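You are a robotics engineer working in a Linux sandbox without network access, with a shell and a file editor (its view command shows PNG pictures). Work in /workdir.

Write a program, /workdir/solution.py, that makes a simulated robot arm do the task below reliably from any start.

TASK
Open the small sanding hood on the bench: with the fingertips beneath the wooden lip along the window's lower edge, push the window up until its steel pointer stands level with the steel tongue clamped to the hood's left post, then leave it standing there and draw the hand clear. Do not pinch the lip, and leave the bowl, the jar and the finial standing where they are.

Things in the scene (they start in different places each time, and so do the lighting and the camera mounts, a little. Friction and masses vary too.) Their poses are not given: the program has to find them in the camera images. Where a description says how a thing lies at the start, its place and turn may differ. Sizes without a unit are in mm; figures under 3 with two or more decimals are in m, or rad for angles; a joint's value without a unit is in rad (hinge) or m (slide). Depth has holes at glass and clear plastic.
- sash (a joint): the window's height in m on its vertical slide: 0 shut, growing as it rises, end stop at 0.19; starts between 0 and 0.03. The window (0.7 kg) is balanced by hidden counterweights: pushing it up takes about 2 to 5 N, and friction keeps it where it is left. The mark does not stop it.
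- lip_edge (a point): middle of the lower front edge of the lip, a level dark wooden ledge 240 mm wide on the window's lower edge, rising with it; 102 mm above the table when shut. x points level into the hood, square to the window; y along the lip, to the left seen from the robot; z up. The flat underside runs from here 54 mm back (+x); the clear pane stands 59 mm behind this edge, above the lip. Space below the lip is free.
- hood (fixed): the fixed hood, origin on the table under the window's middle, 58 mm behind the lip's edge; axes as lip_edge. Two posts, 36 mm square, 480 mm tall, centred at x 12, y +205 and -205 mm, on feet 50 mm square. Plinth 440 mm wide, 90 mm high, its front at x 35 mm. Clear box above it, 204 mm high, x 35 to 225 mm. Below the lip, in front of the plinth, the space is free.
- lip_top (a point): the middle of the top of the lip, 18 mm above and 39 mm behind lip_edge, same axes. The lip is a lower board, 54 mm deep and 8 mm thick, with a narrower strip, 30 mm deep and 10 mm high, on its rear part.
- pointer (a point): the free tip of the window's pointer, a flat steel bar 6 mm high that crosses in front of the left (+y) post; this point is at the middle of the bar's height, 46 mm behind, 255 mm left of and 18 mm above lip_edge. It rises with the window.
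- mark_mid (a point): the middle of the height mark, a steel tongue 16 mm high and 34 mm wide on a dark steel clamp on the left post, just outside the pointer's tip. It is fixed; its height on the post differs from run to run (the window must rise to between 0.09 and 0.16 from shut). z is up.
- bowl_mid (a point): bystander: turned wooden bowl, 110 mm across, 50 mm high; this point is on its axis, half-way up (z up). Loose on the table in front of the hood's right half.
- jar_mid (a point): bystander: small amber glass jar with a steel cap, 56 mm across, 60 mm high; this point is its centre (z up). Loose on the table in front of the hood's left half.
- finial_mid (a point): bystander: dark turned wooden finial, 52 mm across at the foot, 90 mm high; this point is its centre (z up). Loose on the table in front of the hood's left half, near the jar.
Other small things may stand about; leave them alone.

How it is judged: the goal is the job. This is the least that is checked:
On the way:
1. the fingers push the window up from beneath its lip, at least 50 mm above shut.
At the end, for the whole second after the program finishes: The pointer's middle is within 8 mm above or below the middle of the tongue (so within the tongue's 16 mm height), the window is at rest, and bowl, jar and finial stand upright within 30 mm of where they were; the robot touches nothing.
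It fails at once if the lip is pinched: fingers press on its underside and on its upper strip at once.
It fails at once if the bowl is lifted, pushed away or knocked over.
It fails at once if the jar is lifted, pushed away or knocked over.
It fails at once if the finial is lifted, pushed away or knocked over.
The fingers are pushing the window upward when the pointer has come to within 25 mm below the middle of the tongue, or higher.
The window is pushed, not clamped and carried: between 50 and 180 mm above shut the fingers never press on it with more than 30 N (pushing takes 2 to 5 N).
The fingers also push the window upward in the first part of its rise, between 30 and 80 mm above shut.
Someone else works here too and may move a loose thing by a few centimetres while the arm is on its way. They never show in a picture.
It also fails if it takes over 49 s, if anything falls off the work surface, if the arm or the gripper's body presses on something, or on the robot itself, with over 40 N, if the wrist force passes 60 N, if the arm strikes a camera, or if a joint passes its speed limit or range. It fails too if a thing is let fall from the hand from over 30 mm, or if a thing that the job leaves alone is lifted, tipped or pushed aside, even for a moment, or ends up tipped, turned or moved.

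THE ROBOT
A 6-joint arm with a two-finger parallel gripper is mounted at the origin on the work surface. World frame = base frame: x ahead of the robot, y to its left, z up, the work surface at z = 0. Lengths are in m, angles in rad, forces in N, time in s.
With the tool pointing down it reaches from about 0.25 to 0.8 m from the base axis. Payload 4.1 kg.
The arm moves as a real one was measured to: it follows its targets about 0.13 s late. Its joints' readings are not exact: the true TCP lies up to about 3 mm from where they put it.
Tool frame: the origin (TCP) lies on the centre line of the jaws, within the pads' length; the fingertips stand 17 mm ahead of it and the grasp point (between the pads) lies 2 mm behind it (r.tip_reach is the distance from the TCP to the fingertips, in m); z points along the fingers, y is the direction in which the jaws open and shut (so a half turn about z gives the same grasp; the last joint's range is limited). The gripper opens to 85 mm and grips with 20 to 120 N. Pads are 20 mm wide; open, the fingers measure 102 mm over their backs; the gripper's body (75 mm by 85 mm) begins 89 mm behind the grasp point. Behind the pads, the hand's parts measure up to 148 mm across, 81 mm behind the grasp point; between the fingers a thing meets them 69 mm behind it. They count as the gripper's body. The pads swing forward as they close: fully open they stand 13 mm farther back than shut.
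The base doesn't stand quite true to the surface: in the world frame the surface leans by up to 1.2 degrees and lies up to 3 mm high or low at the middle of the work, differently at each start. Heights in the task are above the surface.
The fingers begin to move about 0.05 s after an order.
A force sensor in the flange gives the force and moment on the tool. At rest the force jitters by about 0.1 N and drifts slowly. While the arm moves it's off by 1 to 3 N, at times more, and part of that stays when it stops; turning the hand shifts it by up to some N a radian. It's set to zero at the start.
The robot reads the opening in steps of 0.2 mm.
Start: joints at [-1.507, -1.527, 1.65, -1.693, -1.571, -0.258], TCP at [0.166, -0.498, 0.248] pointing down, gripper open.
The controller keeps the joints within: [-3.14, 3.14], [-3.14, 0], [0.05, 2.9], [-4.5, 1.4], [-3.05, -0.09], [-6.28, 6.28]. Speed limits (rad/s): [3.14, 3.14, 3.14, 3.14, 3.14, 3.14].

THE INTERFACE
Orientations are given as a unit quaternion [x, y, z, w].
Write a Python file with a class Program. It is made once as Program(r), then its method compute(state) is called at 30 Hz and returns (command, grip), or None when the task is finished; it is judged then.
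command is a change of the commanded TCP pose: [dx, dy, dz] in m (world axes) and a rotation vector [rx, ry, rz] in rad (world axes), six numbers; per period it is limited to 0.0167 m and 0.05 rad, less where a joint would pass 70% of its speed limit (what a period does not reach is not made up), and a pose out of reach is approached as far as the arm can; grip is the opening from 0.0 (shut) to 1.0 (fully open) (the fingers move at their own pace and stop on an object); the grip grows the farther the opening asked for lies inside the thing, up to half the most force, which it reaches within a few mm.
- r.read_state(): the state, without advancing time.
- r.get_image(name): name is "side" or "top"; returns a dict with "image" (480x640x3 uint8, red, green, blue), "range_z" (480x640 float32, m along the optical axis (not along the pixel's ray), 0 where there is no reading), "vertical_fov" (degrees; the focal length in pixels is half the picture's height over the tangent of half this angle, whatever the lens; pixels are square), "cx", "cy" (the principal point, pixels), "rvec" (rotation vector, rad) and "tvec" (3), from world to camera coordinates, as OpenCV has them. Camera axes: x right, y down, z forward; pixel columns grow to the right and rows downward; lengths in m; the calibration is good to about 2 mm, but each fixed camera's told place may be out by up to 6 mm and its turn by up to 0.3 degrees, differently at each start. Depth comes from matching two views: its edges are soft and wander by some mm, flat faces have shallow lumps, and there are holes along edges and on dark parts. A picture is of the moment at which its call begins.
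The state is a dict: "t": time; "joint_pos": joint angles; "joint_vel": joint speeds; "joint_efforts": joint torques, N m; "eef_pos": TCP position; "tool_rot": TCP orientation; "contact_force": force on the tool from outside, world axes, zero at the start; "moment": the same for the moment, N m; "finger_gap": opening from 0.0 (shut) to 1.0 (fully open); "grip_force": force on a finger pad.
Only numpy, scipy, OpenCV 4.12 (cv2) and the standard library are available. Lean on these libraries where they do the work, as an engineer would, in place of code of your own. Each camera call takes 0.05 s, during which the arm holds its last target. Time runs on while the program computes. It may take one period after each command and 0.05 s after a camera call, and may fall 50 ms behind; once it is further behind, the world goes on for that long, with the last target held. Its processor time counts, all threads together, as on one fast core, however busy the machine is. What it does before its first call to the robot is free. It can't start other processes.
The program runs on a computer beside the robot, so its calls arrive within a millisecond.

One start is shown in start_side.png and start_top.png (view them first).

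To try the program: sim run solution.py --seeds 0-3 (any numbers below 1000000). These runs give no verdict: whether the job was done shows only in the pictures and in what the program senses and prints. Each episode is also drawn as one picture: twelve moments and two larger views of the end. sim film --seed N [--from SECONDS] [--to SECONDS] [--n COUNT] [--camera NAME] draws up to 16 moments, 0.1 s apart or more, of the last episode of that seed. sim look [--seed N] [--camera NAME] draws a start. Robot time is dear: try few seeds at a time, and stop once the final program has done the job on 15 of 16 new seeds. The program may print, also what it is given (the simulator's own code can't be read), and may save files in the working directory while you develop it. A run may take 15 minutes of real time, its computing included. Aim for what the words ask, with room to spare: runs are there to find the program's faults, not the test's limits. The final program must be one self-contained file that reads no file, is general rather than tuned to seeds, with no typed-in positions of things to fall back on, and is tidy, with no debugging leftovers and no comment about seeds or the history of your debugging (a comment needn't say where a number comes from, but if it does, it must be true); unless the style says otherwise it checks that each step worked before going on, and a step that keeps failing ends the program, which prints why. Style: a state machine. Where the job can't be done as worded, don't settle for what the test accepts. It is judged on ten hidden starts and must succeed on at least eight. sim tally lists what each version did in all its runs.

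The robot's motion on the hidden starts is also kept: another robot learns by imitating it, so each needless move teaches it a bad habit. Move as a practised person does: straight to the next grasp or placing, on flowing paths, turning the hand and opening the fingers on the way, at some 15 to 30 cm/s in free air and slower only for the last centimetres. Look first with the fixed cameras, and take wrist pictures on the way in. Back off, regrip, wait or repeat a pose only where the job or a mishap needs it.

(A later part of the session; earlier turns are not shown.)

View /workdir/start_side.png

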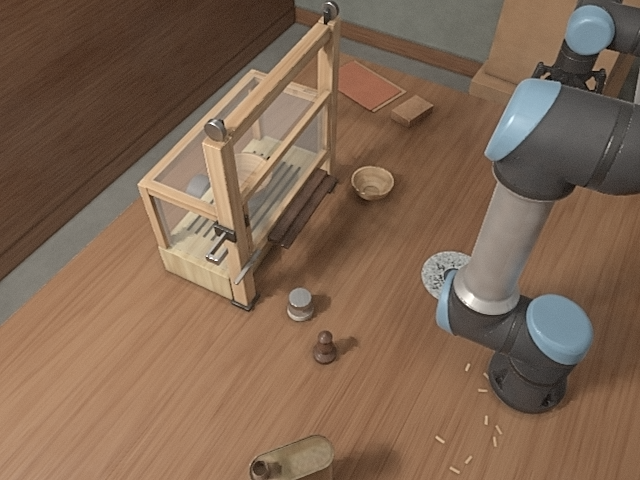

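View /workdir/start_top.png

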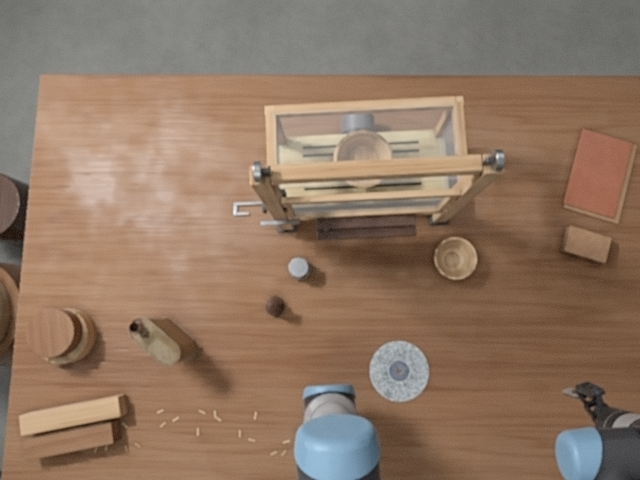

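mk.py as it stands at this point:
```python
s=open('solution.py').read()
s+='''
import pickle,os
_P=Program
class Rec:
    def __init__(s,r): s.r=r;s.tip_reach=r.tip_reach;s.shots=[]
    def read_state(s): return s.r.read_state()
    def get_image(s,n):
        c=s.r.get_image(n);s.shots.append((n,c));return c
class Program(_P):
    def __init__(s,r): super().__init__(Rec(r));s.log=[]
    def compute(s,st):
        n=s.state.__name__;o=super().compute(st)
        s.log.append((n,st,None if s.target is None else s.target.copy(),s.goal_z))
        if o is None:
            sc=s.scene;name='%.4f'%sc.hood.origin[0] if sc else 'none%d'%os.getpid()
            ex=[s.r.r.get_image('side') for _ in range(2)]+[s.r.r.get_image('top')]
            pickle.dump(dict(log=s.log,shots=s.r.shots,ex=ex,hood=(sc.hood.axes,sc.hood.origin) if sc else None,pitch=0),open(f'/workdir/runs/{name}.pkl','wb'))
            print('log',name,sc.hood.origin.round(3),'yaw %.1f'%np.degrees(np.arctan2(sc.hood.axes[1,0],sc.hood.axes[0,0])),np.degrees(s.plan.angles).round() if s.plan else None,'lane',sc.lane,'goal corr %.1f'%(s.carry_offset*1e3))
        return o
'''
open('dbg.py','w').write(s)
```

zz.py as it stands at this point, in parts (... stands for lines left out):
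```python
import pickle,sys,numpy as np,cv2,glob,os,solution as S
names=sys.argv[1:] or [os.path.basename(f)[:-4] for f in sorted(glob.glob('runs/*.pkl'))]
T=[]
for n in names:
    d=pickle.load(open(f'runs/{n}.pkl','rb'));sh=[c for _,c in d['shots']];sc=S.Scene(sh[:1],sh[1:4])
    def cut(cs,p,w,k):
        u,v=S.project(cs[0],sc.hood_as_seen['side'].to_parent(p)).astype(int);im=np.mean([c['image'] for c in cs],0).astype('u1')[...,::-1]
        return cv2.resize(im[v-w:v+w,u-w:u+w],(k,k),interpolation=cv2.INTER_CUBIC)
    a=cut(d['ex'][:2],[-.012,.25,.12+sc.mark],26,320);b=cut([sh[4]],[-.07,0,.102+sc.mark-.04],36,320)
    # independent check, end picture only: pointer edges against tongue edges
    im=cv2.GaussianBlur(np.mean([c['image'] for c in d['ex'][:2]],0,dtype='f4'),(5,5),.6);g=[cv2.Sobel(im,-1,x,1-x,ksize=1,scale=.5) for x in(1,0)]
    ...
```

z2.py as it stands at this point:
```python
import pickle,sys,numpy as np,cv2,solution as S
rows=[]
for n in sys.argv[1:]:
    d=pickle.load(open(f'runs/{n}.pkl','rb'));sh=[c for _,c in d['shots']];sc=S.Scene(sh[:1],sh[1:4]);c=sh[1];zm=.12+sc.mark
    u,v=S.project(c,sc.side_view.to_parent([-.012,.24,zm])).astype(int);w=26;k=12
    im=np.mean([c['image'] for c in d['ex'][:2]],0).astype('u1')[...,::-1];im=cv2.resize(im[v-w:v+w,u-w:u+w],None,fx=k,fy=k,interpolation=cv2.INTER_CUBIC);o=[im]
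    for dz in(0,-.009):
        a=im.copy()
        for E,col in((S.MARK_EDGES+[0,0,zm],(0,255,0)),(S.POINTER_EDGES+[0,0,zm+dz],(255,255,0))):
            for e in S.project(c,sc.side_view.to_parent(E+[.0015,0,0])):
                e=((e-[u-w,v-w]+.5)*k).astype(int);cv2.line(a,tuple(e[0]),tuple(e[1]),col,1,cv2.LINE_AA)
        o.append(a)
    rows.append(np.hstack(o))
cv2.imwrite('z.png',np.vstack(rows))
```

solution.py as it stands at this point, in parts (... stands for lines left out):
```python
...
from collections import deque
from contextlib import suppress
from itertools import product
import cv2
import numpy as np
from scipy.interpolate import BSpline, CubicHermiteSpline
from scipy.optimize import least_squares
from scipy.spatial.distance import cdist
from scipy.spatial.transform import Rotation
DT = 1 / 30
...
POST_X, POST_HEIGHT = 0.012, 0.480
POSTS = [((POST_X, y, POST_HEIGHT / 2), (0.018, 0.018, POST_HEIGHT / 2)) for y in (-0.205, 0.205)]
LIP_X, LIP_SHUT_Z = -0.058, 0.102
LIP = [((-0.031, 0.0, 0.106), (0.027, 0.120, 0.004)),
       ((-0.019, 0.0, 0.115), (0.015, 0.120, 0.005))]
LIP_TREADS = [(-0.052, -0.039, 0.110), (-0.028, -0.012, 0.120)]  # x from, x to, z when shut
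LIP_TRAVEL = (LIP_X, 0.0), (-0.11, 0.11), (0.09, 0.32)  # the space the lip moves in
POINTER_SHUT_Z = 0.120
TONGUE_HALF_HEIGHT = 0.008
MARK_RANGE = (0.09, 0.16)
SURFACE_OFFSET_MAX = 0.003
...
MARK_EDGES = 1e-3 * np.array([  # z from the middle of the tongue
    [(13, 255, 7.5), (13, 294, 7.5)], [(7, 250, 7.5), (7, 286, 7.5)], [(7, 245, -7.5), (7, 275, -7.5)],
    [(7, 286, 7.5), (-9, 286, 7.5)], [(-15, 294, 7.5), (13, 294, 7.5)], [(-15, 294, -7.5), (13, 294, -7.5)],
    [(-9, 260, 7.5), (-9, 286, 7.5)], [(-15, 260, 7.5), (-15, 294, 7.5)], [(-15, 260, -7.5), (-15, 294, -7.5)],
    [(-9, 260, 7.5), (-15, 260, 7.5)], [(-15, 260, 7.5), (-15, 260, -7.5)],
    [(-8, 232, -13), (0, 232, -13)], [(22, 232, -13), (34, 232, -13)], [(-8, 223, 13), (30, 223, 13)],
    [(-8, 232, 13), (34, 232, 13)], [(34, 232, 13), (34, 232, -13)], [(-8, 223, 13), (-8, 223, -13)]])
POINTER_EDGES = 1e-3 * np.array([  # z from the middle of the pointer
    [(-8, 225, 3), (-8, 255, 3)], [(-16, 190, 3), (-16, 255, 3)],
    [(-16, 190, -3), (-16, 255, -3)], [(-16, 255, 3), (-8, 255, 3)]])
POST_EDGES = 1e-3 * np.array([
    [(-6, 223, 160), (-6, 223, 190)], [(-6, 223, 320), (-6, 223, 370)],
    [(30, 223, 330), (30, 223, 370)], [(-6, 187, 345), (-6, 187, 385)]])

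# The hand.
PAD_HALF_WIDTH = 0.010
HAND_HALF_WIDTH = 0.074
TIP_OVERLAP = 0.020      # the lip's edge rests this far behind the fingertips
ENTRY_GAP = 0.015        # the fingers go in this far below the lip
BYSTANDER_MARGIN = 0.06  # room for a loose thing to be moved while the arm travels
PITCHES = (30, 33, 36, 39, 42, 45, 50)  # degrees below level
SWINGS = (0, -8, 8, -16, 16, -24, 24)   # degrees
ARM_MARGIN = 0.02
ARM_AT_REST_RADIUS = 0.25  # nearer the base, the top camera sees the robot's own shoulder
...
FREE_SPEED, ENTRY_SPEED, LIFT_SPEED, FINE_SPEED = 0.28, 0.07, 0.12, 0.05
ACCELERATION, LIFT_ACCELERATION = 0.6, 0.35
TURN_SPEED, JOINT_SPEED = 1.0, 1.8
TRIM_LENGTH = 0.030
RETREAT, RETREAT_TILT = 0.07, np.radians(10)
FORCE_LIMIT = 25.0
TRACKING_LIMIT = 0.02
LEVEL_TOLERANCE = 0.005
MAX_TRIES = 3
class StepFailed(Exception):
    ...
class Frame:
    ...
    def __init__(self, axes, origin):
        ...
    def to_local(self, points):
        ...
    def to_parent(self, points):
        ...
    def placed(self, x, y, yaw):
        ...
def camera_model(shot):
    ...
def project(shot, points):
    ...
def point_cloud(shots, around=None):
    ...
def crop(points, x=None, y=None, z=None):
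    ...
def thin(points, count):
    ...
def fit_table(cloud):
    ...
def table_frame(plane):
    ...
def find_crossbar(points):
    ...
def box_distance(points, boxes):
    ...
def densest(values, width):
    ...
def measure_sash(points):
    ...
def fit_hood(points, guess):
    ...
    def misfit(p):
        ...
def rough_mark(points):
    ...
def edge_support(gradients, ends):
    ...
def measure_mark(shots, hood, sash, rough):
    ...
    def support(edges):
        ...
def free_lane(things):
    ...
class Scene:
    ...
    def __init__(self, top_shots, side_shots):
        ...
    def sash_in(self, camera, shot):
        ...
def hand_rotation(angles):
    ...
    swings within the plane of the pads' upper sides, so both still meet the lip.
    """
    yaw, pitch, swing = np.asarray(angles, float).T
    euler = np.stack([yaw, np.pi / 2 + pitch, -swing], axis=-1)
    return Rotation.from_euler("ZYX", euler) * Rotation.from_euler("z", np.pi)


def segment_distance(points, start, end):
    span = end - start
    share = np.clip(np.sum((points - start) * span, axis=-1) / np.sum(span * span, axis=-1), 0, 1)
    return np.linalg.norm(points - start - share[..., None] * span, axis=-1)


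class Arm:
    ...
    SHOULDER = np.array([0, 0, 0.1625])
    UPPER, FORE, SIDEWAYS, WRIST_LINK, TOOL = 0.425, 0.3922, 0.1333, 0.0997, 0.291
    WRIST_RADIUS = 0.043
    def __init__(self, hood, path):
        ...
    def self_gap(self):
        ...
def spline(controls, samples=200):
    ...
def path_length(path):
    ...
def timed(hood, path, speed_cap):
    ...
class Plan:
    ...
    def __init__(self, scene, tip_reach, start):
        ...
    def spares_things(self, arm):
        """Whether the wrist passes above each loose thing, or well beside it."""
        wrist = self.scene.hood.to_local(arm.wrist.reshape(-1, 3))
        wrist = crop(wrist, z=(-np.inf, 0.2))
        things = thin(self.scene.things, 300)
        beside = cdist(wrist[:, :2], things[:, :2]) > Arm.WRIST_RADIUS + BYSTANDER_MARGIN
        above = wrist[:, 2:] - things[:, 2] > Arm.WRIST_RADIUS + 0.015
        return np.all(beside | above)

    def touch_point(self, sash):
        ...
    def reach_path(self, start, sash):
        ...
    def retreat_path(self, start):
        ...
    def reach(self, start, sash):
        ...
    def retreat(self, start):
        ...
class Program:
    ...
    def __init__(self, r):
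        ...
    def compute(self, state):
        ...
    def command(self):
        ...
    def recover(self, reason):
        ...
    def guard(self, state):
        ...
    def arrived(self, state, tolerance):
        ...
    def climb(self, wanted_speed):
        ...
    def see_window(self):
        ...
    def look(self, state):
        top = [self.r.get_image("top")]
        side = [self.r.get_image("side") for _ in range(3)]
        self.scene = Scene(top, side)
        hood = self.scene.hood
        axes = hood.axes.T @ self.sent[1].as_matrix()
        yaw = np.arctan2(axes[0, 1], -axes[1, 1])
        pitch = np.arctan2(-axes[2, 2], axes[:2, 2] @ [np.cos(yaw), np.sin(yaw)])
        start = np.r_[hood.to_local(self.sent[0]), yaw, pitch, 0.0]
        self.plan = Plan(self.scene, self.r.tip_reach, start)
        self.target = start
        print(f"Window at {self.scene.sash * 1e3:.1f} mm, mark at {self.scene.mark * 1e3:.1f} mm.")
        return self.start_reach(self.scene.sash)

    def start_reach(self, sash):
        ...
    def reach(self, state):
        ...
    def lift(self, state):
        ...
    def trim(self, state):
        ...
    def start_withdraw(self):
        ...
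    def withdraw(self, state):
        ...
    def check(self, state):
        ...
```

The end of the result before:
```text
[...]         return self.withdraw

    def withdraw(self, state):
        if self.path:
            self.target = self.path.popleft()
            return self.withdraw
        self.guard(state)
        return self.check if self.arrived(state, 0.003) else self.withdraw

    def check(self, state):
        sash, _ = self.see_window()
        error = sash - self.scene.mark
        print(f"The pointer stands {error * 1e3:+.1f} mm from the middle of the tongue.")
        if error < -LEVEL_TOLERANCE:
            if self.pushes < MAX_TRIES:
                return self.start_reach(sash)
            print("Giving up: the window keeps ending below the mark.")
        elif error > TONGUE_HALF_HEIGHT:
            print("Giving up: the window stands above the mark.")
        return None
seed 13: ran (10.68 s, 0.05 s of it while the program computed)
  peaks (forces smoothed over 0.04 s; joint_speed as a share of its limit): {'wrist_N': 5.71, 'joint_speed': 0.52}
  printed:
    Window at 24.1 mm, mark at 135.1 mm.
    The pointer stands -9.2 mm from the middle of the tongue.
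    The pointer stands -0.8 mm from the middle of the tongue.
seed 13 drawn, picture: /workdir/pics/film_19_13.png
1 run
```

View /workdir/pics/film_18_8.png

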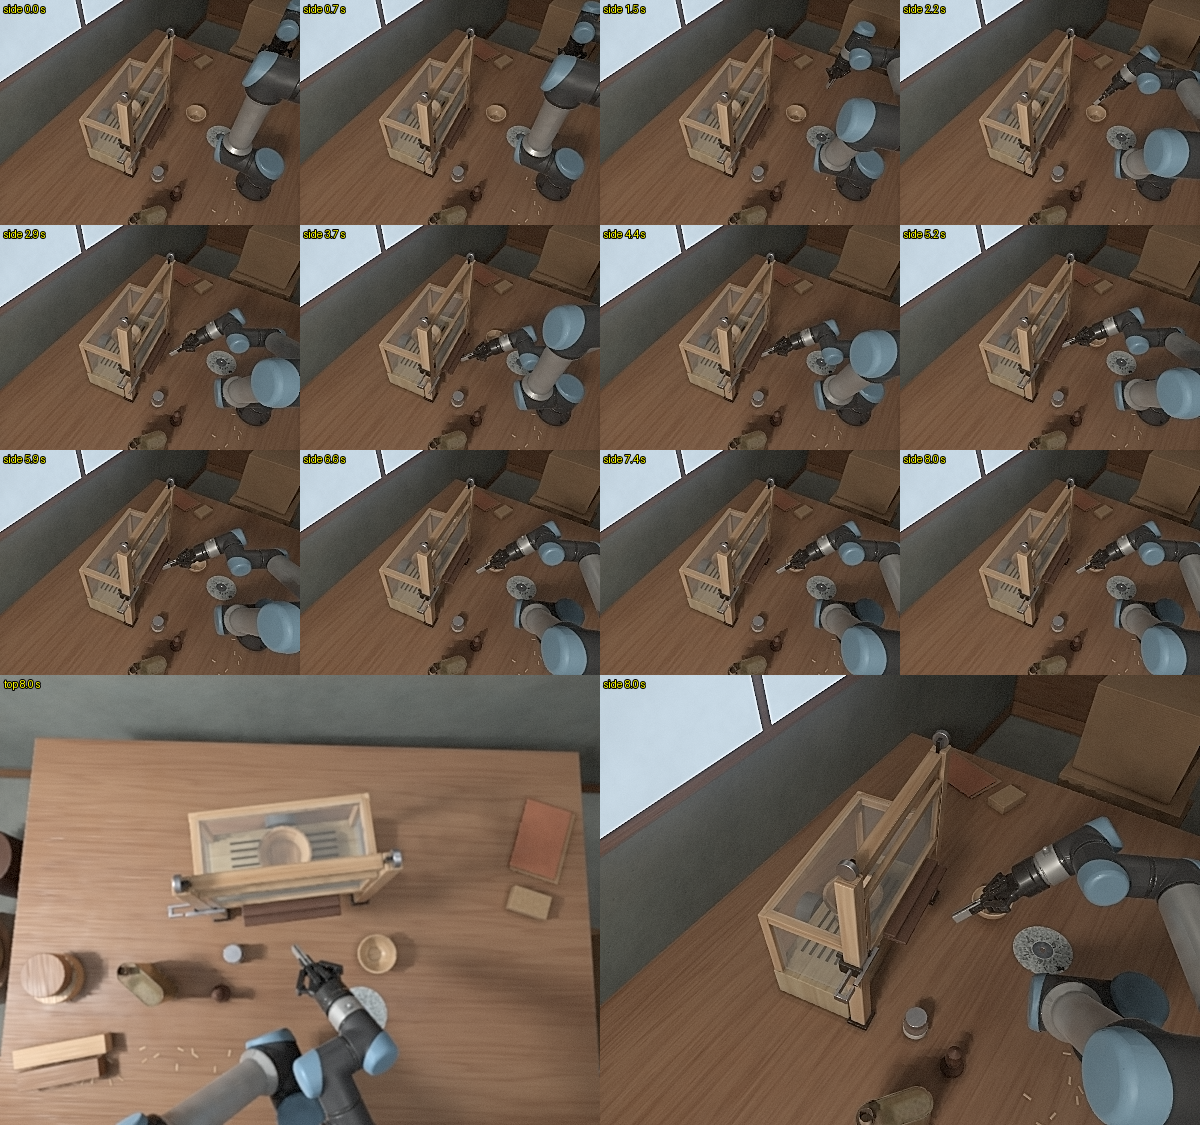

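```bash
cd /workdir; python3 - <<'E'
s=open('solution.py').read()
def rep(a,b):
    global s
    assert s.count(a)==1,a
    s=s.replace(a,b)
rep('''        axes = hood.axes.T @ self.sent[1].as_matrix()
        yaw = np.arctan2(axes[0, 1], -axes[1, 1])
        pitch = np.arctan2(-axes[2, 2], axes[:2, 2] @ [np.cos(yaw), np.sin(yaw)])
        start = np.r_[hood.to_local(self.sent[0]), yaw, pitch, 0.0]
''','''        start = np.r_[hood.to_local(self.sent[0]), hand_angles(hood.axes.T @ self.sent[1].as_matrix())]
''')
rep('''def segment_distance''','''def hand_angles(axes):
    """The (yaw, pitch, swing) of a tool with these axes: the inverse of hand_rotation."""
    pad_up, _, pointing = axes.T
    yaw = np.arctan2(pad_up[1], pad_up[0])
    return np.array([yaw, np.arccos(pad_up[2]), np.arcsin(pointing[:2] @ [-np.sin(yaw), np.cos(yaw)])])


def segment_distance''')
rep('''        wrist = self.scene.hood.to_local(arm.wrist.reshape(-1, 3))
        wrist = crop(wrist, z=(-np.inf, 0.2))
''','''        wrist = self.scene.hood.to_local(arm.wrist.reshape(-1, 3))
''')
rep("# The hand.\n","# The hand and the arm.\n")
open('solution.py','w').write(s)
import solution as S,numpy as np
print(S.hand_angles(S.hand_rotation([-1.2,1.59,.02]).as_matrix()))
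E
cat >> zz.py <<'E'
T=[]
for n in names:
    d=pickle.load(open(f'runs/{n}.pkl','rb'));a=d['shots'][0][1]['image'];b=d['ex'][2]['image']
    T.append(np.hstack([a[120:420,170:570,::-1],b[120:420,170:570,::-1]]))
while len(T)%2:T.append(T[0]*0)
cv2.imwrite('d.png',np.vstack([np.hstack(T[i:i+2]) for i in range(0,len(T),2)]))
E
mv runs/* old; python3 mk.py; sim run dbg.py --seeds 100-107 | grep -v drawn; python3 zz.py
```

View /workdir/z.png

View /workdir/d.png

```text
[-1.2   1.59  0.02]
seed 100: ran (8.12 s)
  peaks (forces smoothed over 0.04 s; joint_speed as a share of its limit): {'wrist_N': 4.34, 'joint_speed': 0.5}
  printed:
    Window at 29.3 mm, mark at 146.9 mm.
    The pointer stands +0.1 mm from the middle of the tongue.
    log 0.6458 [ 0.646 -0.008 -0.003] yaw -12.9 [ 0. 30.  0.] lane 0.0 goal corr 0.2
seed 101: ran (8.11 s, 0.06 s of it while the program computed)
  peaks (forces smoothed over 0.04 s; joint_speed as a share of its limit): {'wrist_N': 3.61, 'joint_speed': 0.54}
  printed:
    Window at 11.2 mm, mark at 151.1 mm.
    The pointer stands -0.7 mm from the middle of the tongue.
    log 0.6160 [ 0.616 -0.022  0.003] yaw 2.8 [ 0. 30.  0.] lane 0.0 goal corr -3.9
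seed 102: ran (8.08 s)
  peaks (forces smoothed over 0.04 s; joint_speed as a share of its limit): {'wrist_N': 4.76, 'joint_speed': 0.57}
  printed:
    Window at 4.4 mm, mark at 153.2 mm.
    The pointer stands -0.6 mm from the middle of the tongue.
    log 0.5313 [ 0.531  0.023 -0.001] yaw -5.7 [ 0. 33. -8.] lane 0.0 goal corr -5.0
seed 103: ran (7.75 s, 0.07 s of it while the program computed)
  peaks (forces smoothed over 0.04 s; joint_speed as a share of its limit): {'wrist_N': 5.34, 'joint_speed': 0.54}
  printed:
    Window at 0.7 mm, mark at 110.1 mm.
    The pointer stands -1.3 mm from the middle of the tongue.
    log 0.5612 [ 0.561 -0.08  -0.   ] yaw 10.4 [ 0. 30.  0.] lane 0.0 goal corr -3.4
seed 104: ran (8.62 s, 0.07 s of it while the program computed)
  peaks (forces smoothed over 0.04 s; joint_speed as a share of its limit): {'wrist_N': 4.93, 'joint_speed': 0.52}
  printed:
    Window at 6.7 mm, mark at 141.4 mm.
    The pointer stands -0.5 mm from the middle of the tongue.
    log 0.6123 [ 0.612  0.097 -0.001] yaw -10.6 [ 0. 30.  0.] lane 0.0 goal corr 4.2
seed 105: ran (8.37 s, 0.05 s of it while the program computed)
  peaks (forces smoothed over 0.04 s; joint_speed as a share of its limit): {'wrist_N': 5.28, 'joint_speed': 0.52}
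  printed:
    Window at 18.2 mm, mark at 151.7 mm.
    The pointer stands -0.9 mm from the middle of the tongue.
    log 0.6217 [ 0.622  0.052 -0.   ] yaw -0.0 [ 0. 30.  0.] lane 0.0 goal corr -0.5
seed 106: ran (7.45 s)
  peaks (forces smoothed over 0.04 s; joint_speed as a share of its limit): {'wrist_N': 4.39, 'joint_speed': 0.5}
  printed:
    Window at 6.9 mm, mark at 111.8 mm.
    The pointer stands -0.3 mm from the middle of the tongue.
    log 0.5780 [ 0.578 -0.232 -0.002] yaw -1.0 [ 0. 30.  0.] lane 0.0 goal corr 0.5
seed 107: ran (7.63 s, 0.05 s of it while the program computed)
  peaks (forces smoothed over 0.04 s; joint_speed as a share of its limit): {'wrist_N': 4.68, 'joint_speed': 0.54}
  printed:
    Window at 28.1 mm, mark at 118.1 mm.
    The pointer stands -1.3 mm from the middle of the tongue.
    log 0.5608 [ 0.561 -0.058  0.001] yaw 7.0 [ 0. 30.  0.] lane 0.0 goal corr -0.6
8 run
0.5313 pointer-tongue by edges -2.4 push 7.3 N t 6.6 shots 6
0.5608 pointer-tongue by edges -1.6 push 5.6 N t 6.1 shots 6
0.5612 pointer-tongue by edges +0.4 push 6.2 N t 6.2 shots 6
0.5780 pointer-tongue by edges +1.2 push 7.0 N t 6.0 shots 6
0.6123 pointer-tongue by edges -0.4 push 5.7 N t 7.1 shots 6
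0.6160 pointer-tongue by edges -2.2 push 4.5 N t 6.6 shots 6
0.6217 pointer-tongue by edges -2.8 push 6.0 N t 6.9 shots 6
0.6458 pointer-tongue by edges +7.8 push 5.8 N t 6.6 shots 6
```

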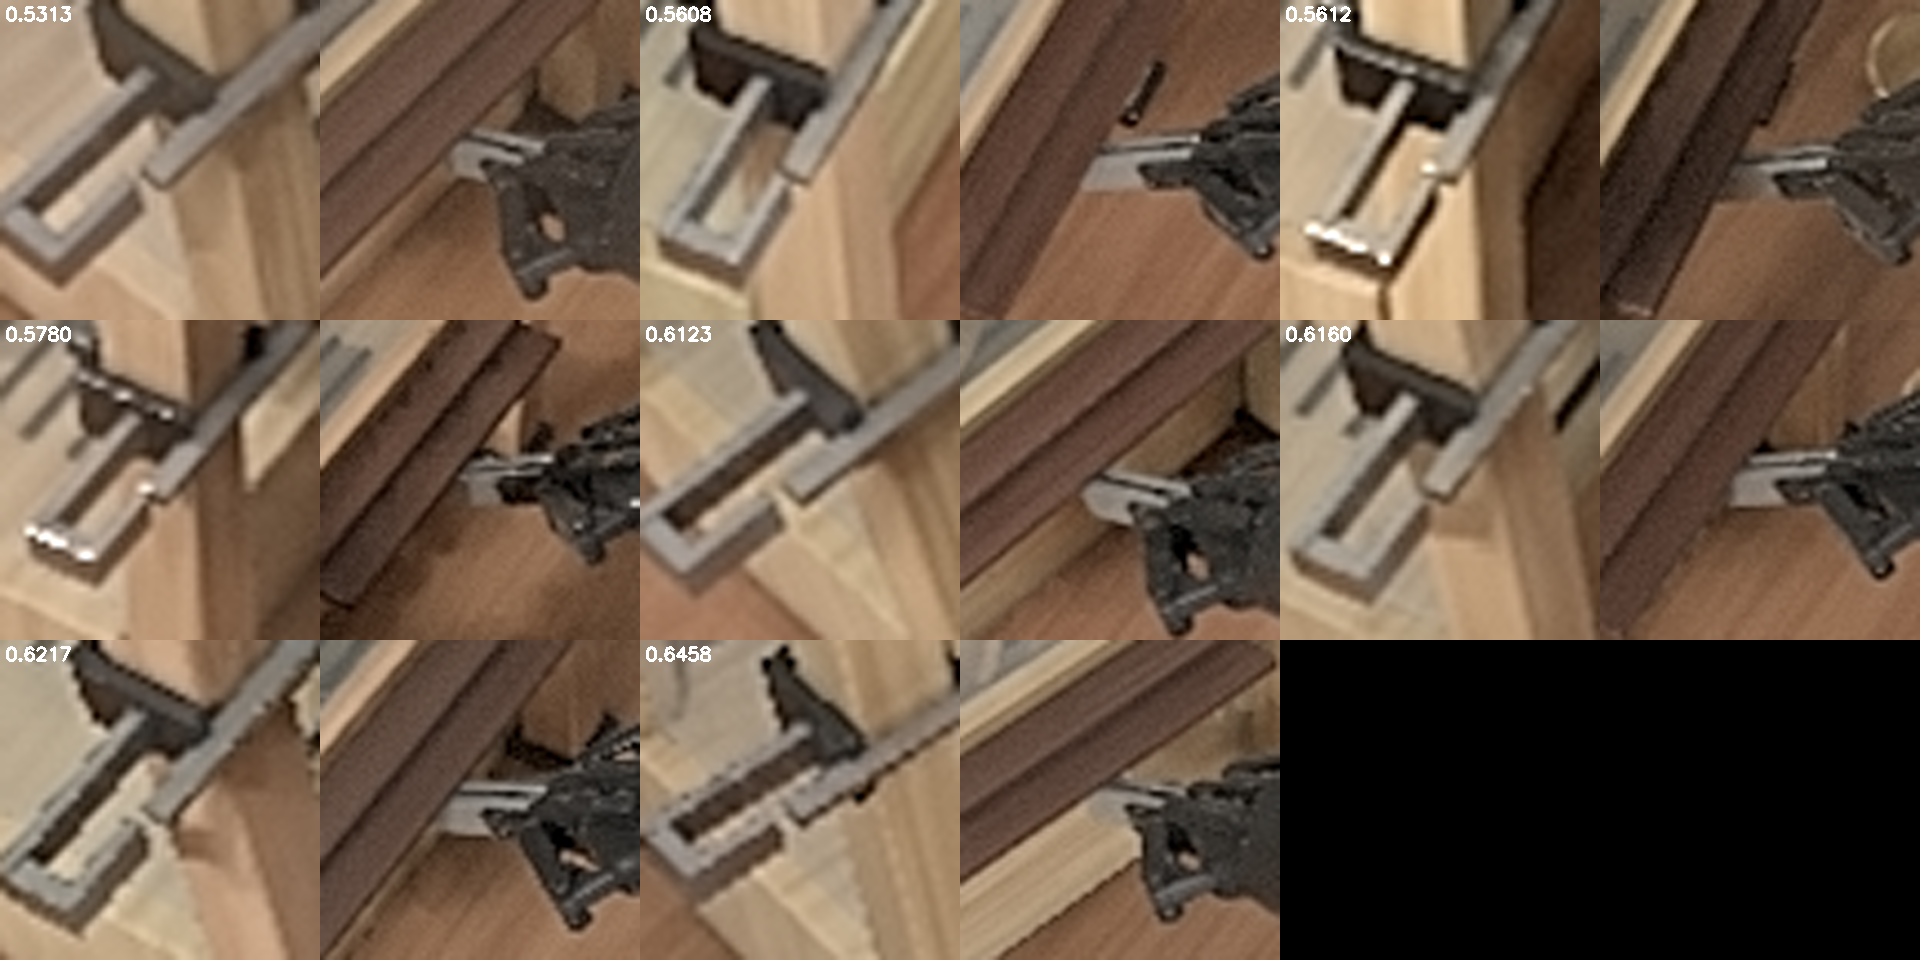

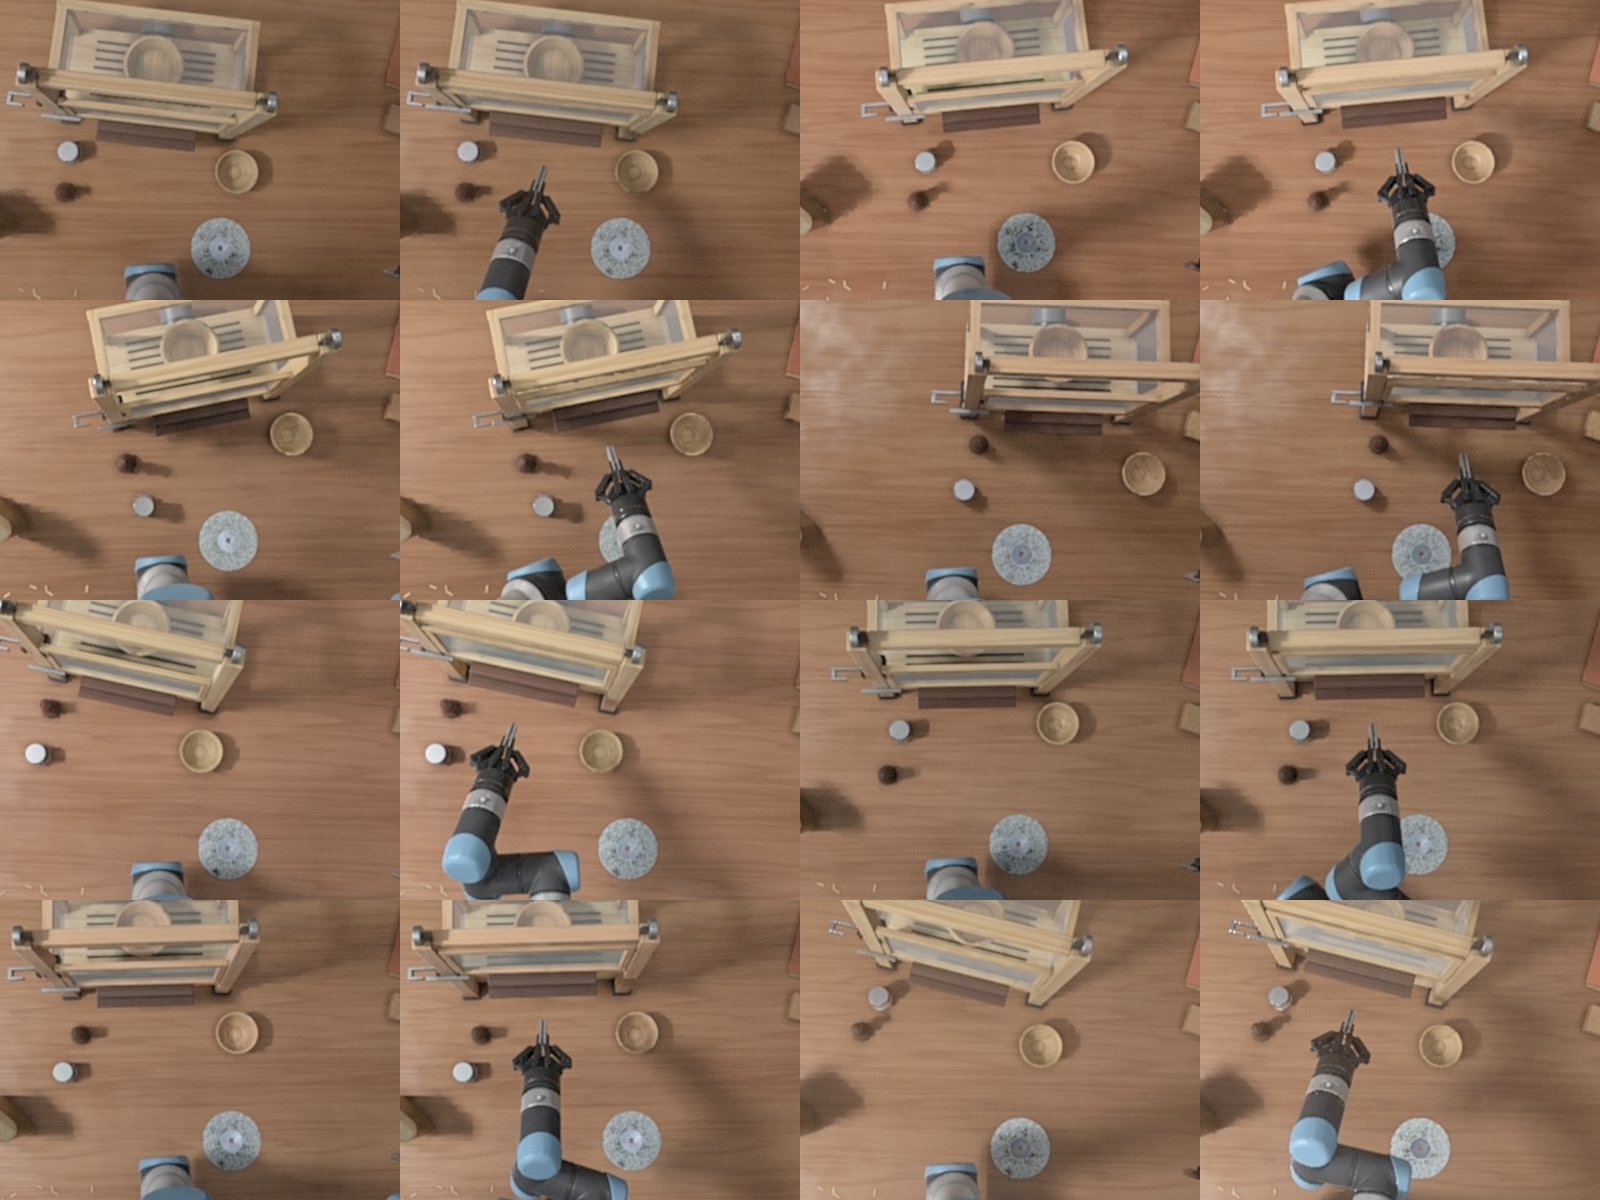

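```bash
cd /workdir; sed -i "s/sc.side_view/sc.hood_as_seen['side']/g; s/(0,-.009)/(0,.0078)/" z2.py; python3 z2.py 0.6458; cp z.png z1.png; mv runs/* old; sim run dbg.py --seeds 108-111 | grep -v drawn; python3 zz.py; sim run solution.py --seeds 112-115; python3 - <<'E'
import cv2,glob,numpy as np
T=[]
for s in range(112,116):
    im=cv2.imread(glob.glob(f'pics/film_*_{s}.png')[0]);T.append(np.hstack([cv2.resize(im[:225,:300],(600,450)),im[675:]]))
cv2.imwrite('e.png',np.vstack(T))
E
```

View /workdir/z1.png

View /workdir/z.png

View /workdir/d.png

View /workdir/e.png

```text
seed 108: ran (8.2 s, 0.05 s of it while the program computed)
  peaks (forces smoothed over 0.04 s; joint_speed as a share of its limit): {'wrist_N': 3.79, 'joint_speed': 0.51}
  printed:
    Window at 18.4 mm, mark at 125.2 mm.
    The pointer stands -0.5 mm from the middle of the tongue.
    log 0.6421 [0.642 0.091 0.003] yaw -4.2 [ 0. 30.  0.] lane 0.0 goal corr -2.3
seed 109: ran (7.94 s, 0.06 s of it while the program computed)
  peaks (forces smoothed over 0.04 s; joint_speed as a share of its limit): {'wrist_N': 4.98, 'joint_speed': 0.57}
  printed:
    Window at 3.5 mm, mark at 100.4 mm.
    The pointer stands -0.7 mm from the middle of the tongue.
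    log 0.6053 [0.605 0.004 0.001] yaw -4.9 [ 0. 30.  0.] lane 0.0 goal corr 1.0
seed 110: ran (7.82 s, 0.07 s of it while the program computed)
  peaks (forces smoothed over 0.04 s; joint_speed as a share of its limit): {'wrist_N': 4.53, 'joint_speed': 0.51}
  printed:
    Window at 24.8 mm, mark at 93.7 mm.
    The pointer stands +0.1 mm from the middle of the tongue.
    log 0.6418 [0.642 0.027 0.003] yaw 0.1 [ 0. 30.  0.] lane 0.0 goal corr 0.3
seed 111: ran (7.75 s)
  peaks (forces smoothed over 0.04 s; joint_speed as a share of its limit): {'wrist_N': 5.45, 'joint_speed': 0.54}
  printed:
    Window at 15.4 mm, mark at 147.3 mm.
    The pointer stands -0.5 mm from the middle of the tongue.
    log 0.5286 [ 0.529 -0.15   0.002] yaw 4.7 [ 0. 30.  0.] lane 0.0 goal corr 0.4
4 run
0.5286 pointer-tongue by edges +1.8 push 6.7 N t 6.2 shots 6
0.6053 pointer-tongue by edges -2.8 push 5.8 N t 6.4 shots 6
0.6418 pointer-tongue by edges -4.0 push 4.6 N t 6.3 shots 6
0.6421 pointer-tongue by edges -0.4 push 4.3 N t 6.7 shots 6
seed 112: ran (7.87 s, 0.07 s of it while the program computed)
  peaks (forces smoothed over 0.04 s; joint_speed as a share of its limit): {'wrist_N': 3.98, 'joint_speed': 0.57}
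  printed:
    Window at 9.3 mm, mark at 148.4 mm.
    The pointer stands -0.9 mm from the middle of the tongue.
seed 113: ran (7.52 s, 0.06 s of it while the program computed)
  peaks (forces smoothed over 0.04 s; joint_speed as a share of its limit): {'wrist_N': 5.67, 'joint_speed': 0.52}
  printed:
    Window at 5.4 mm, mark at 124.0 mm.
    The pointer stands +0.3 mm from the middle of the tongue.
seed 114: ran (7.42 s, 0.06 s of it while the program computed)
  peaks (forces smoothed over 0.04 s; joint_speed as a share of its limit): {'wrist_N': 4.42, 'joint_speed': 0.51}
  printed:
    Window at 25.8 mm, mark at 121.5 mm.
    The pointer stands -0.8 mm from the middle of the tongue.
seed 115: ran (7.8 s)
  peaks (forces smoothed over 0.04 s; joint_speed as a share of its limit): {'wrist_N': 5.51, 'joint_speed': 0.41}
  printed:
    Window at 12.1 mm, mark at 133.0 mm.
    The pointer stands -1.4 mm from the middle of the tongue.
seed 112 drawn, picture: /workdir/pics/film_35_112.png
seed 113 drawn, picture: /workdir/pics/film_35_113.png
seed 114 drawn, picture: /workdir/pics/film_35_114.png
seed 115 drawn, picture: /workdir/pics/film_35_115.png
4 run
```

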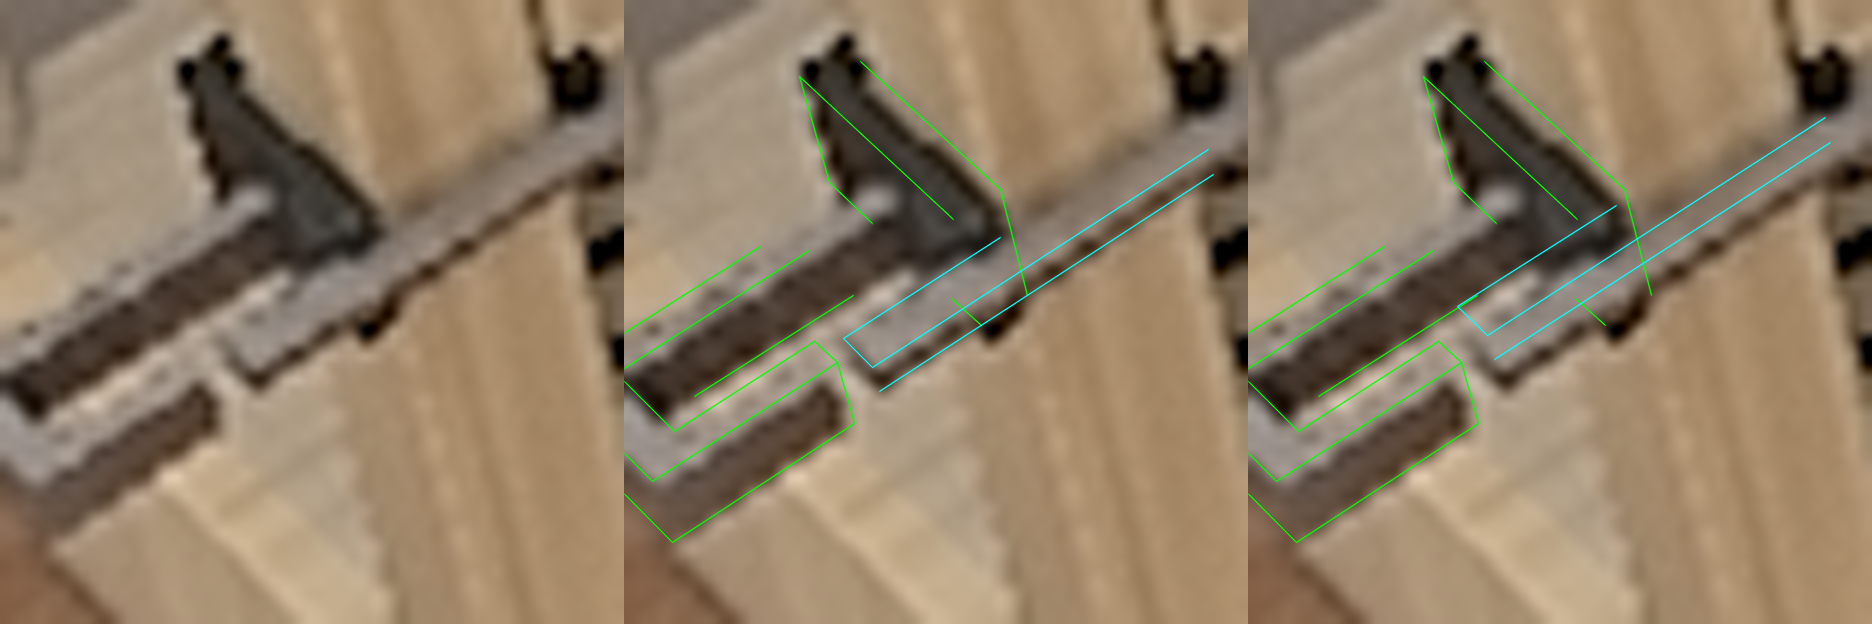

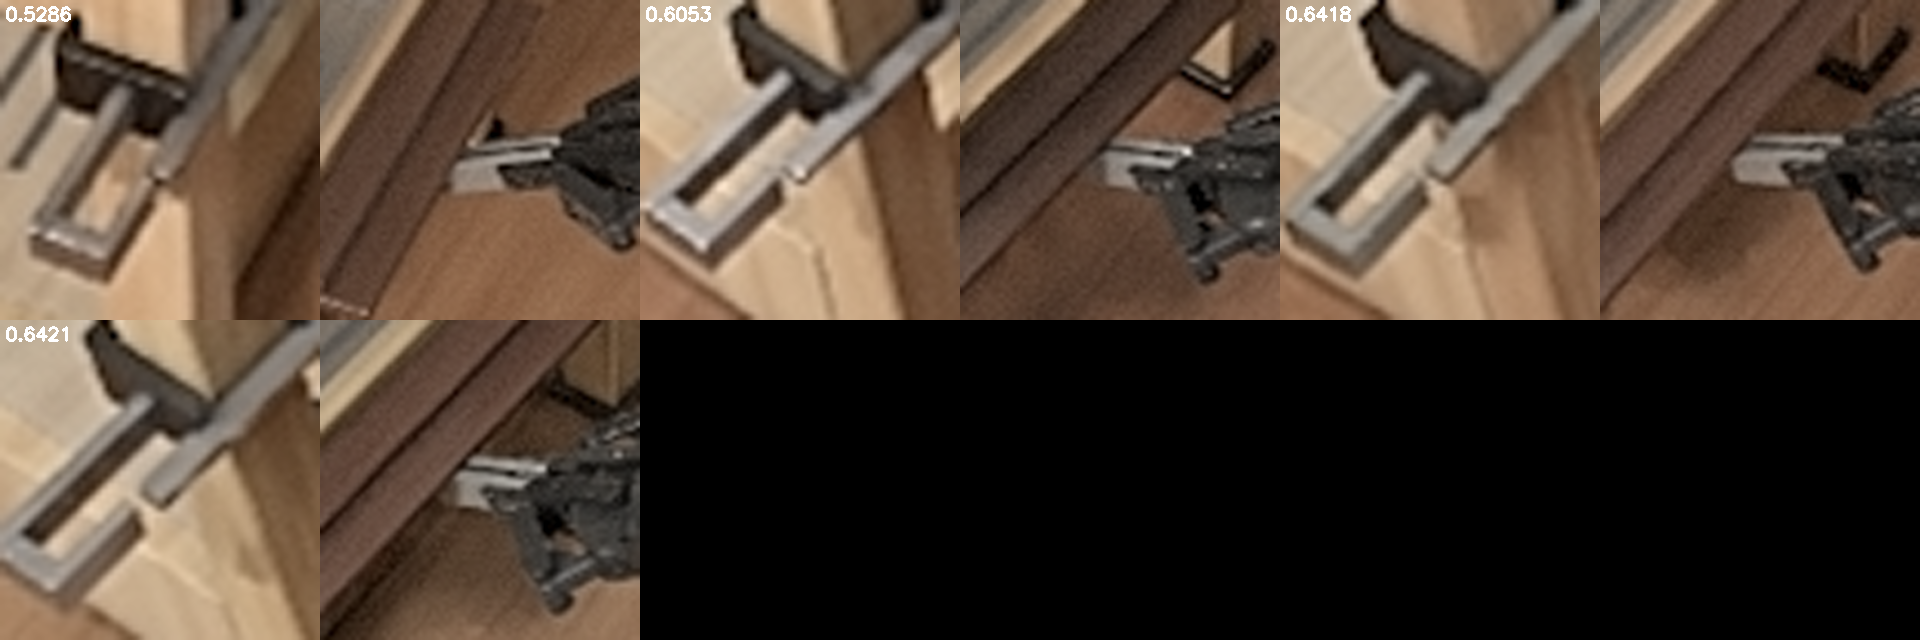

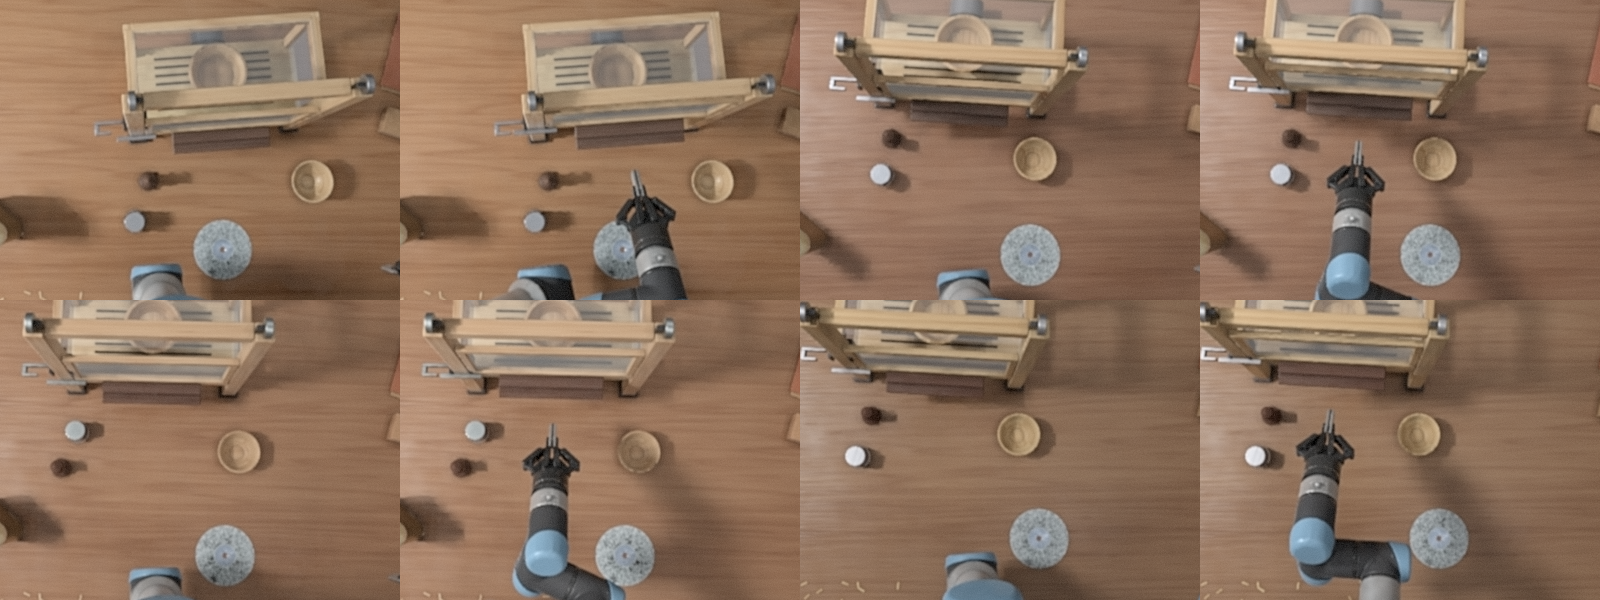

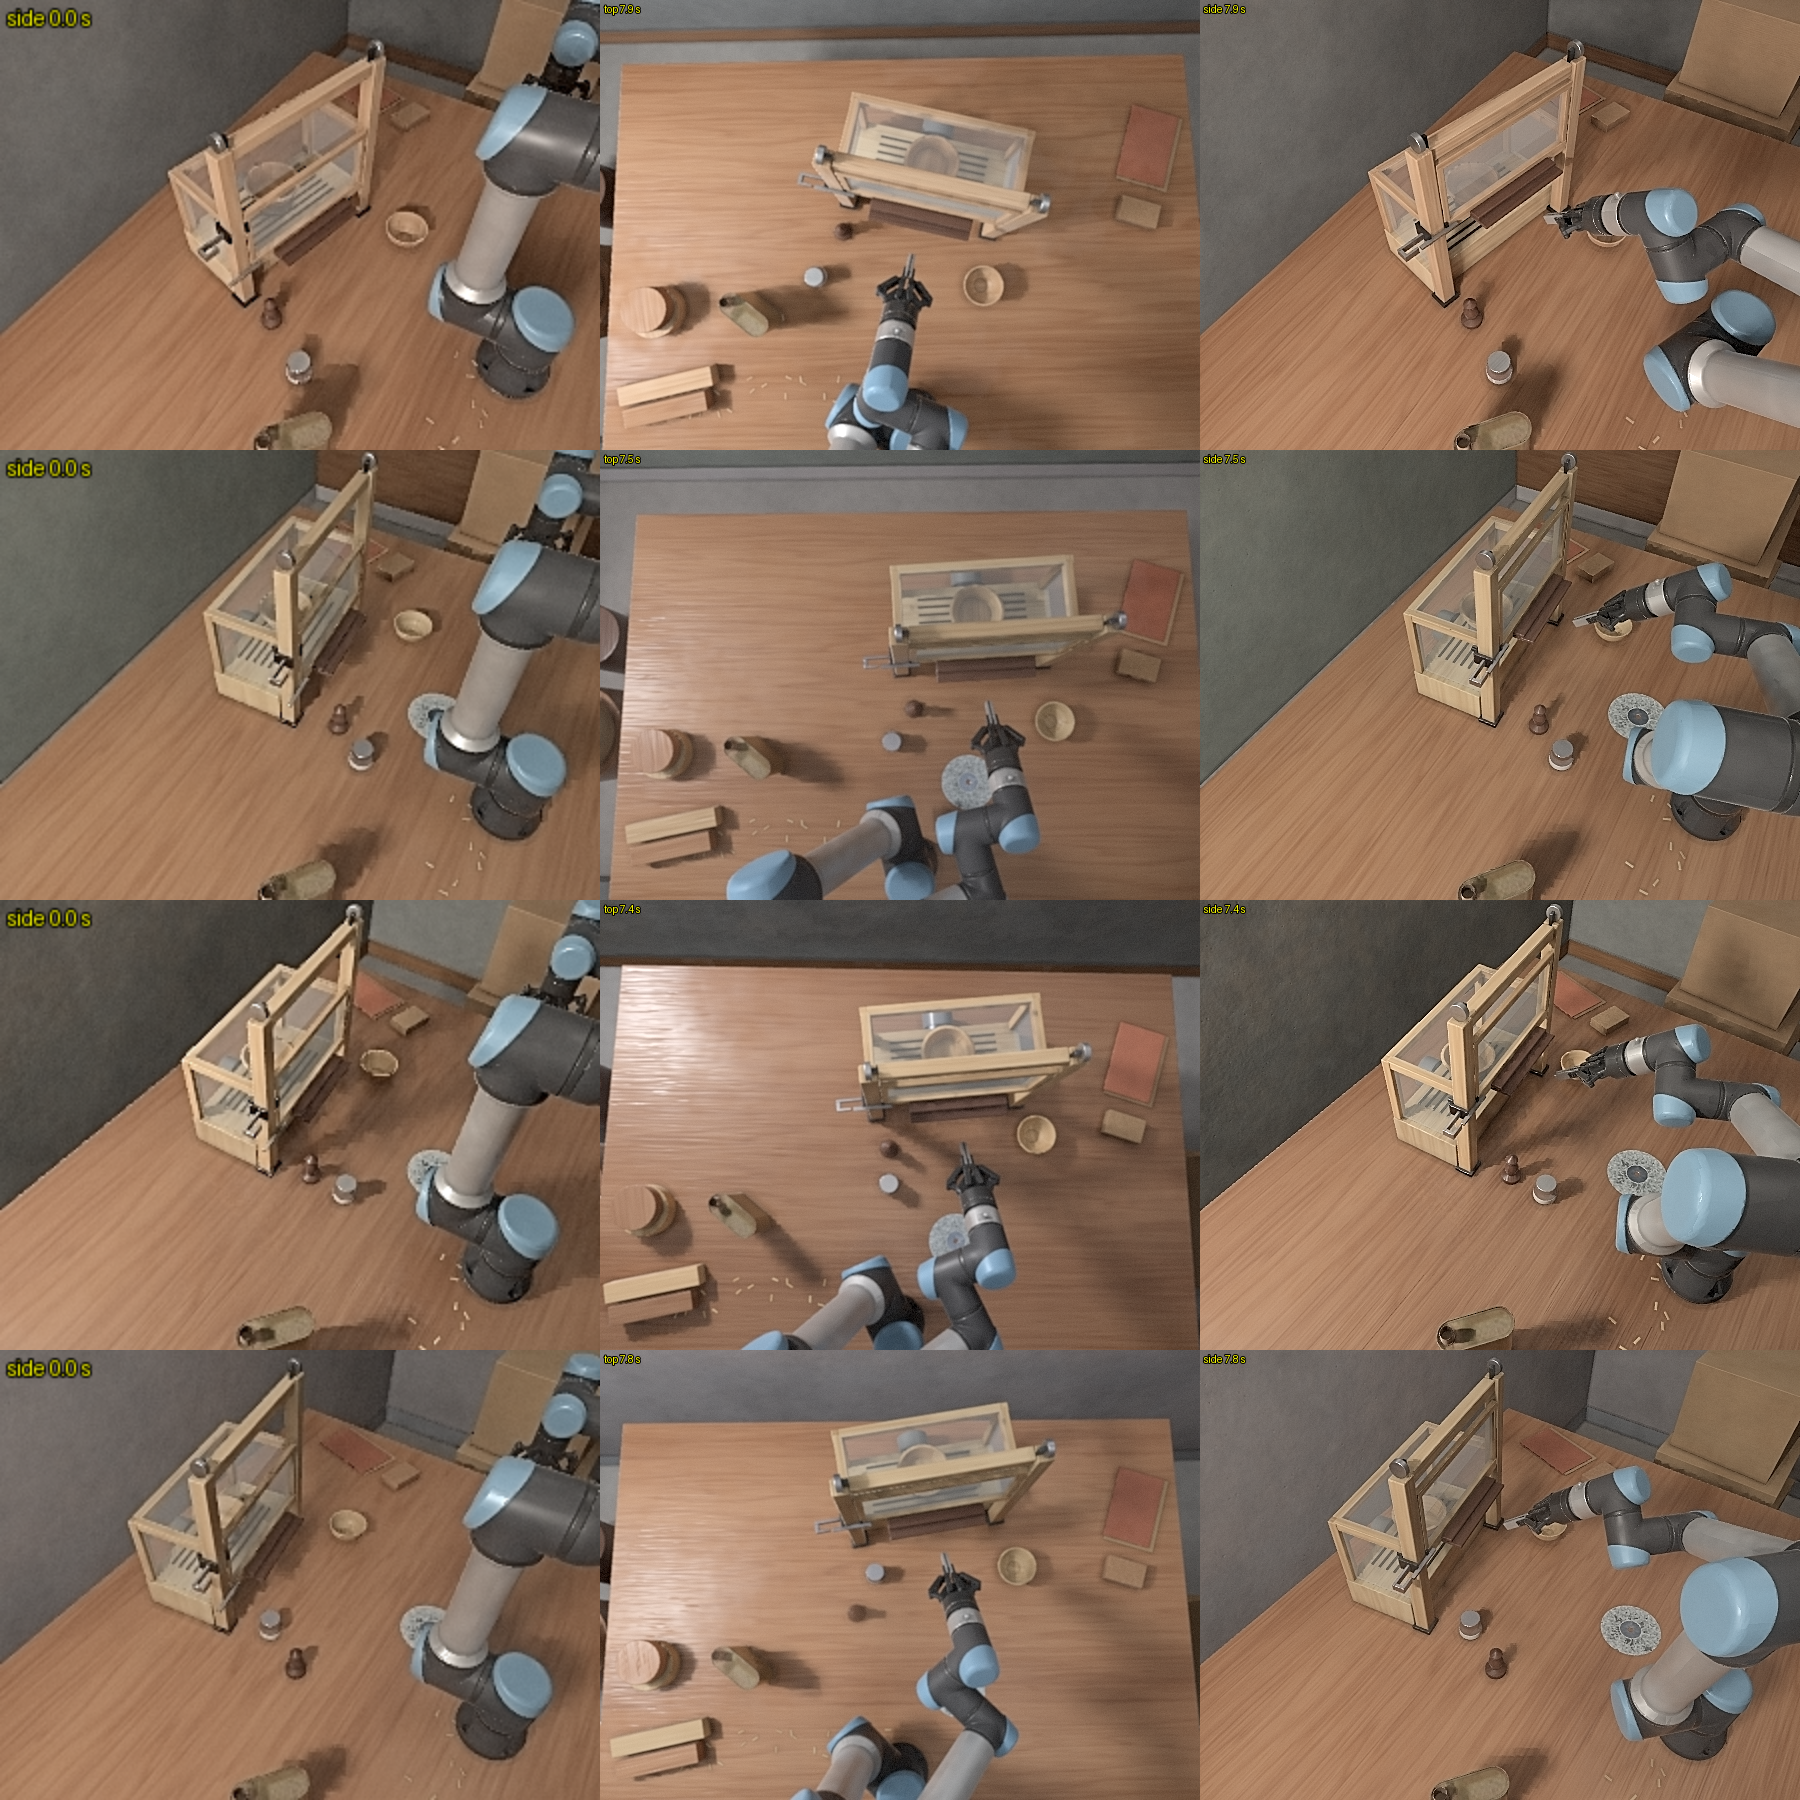

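```bash
cd /workdir; sim tally; grep -nE "open\(|pickle|seed" solution.py; head -c $(stat -c%s solution.py) dbg.py | cmp - solution.py && echo "logged runs used the final code"
```

```text
version 1, cap.py: 8 runs, on seeds 0-7; peak wrist force 0 N, highest fall 0 mm, largest shift of a thing to be left alone 0 mm
version 2, dbg.py: 2 runs, on seeds 0-1; peak wrist force 5 N, highest fall 0 mm, largest shift of a thing to be left alone 0 mm
version 3, dbg.py: 4 runs, on seeds 7-10; peak wrist force 6 N, highest fall 0 mm, largest shift of a thing to be left alone 0 mm
version 4, dbg.py: 4 runs, on seeds 8,11-13; peak wrist force 6 N, highest fall 0 mm, largest shift of a thing to be left alone 0 mm
version 5, short.py: 1 runs, on seeds 13; peak wrist force 6 N, highest fall 0 mm, largest shift of a thing to be left alone 0 mm
version 6, dbg.py: 12 runs, on seeds 100-111; peak wrist force 6 N, highest fall 0 mm, largest shift of a thing to be left alone 0 mm
version 7, solution.py as it stands: 4 runs, on seeds 112-115; peak wrist force 6 N, highest fall 0 mm, largest shift of a thing to be left alone 0 mm
logged runs used the final code
```

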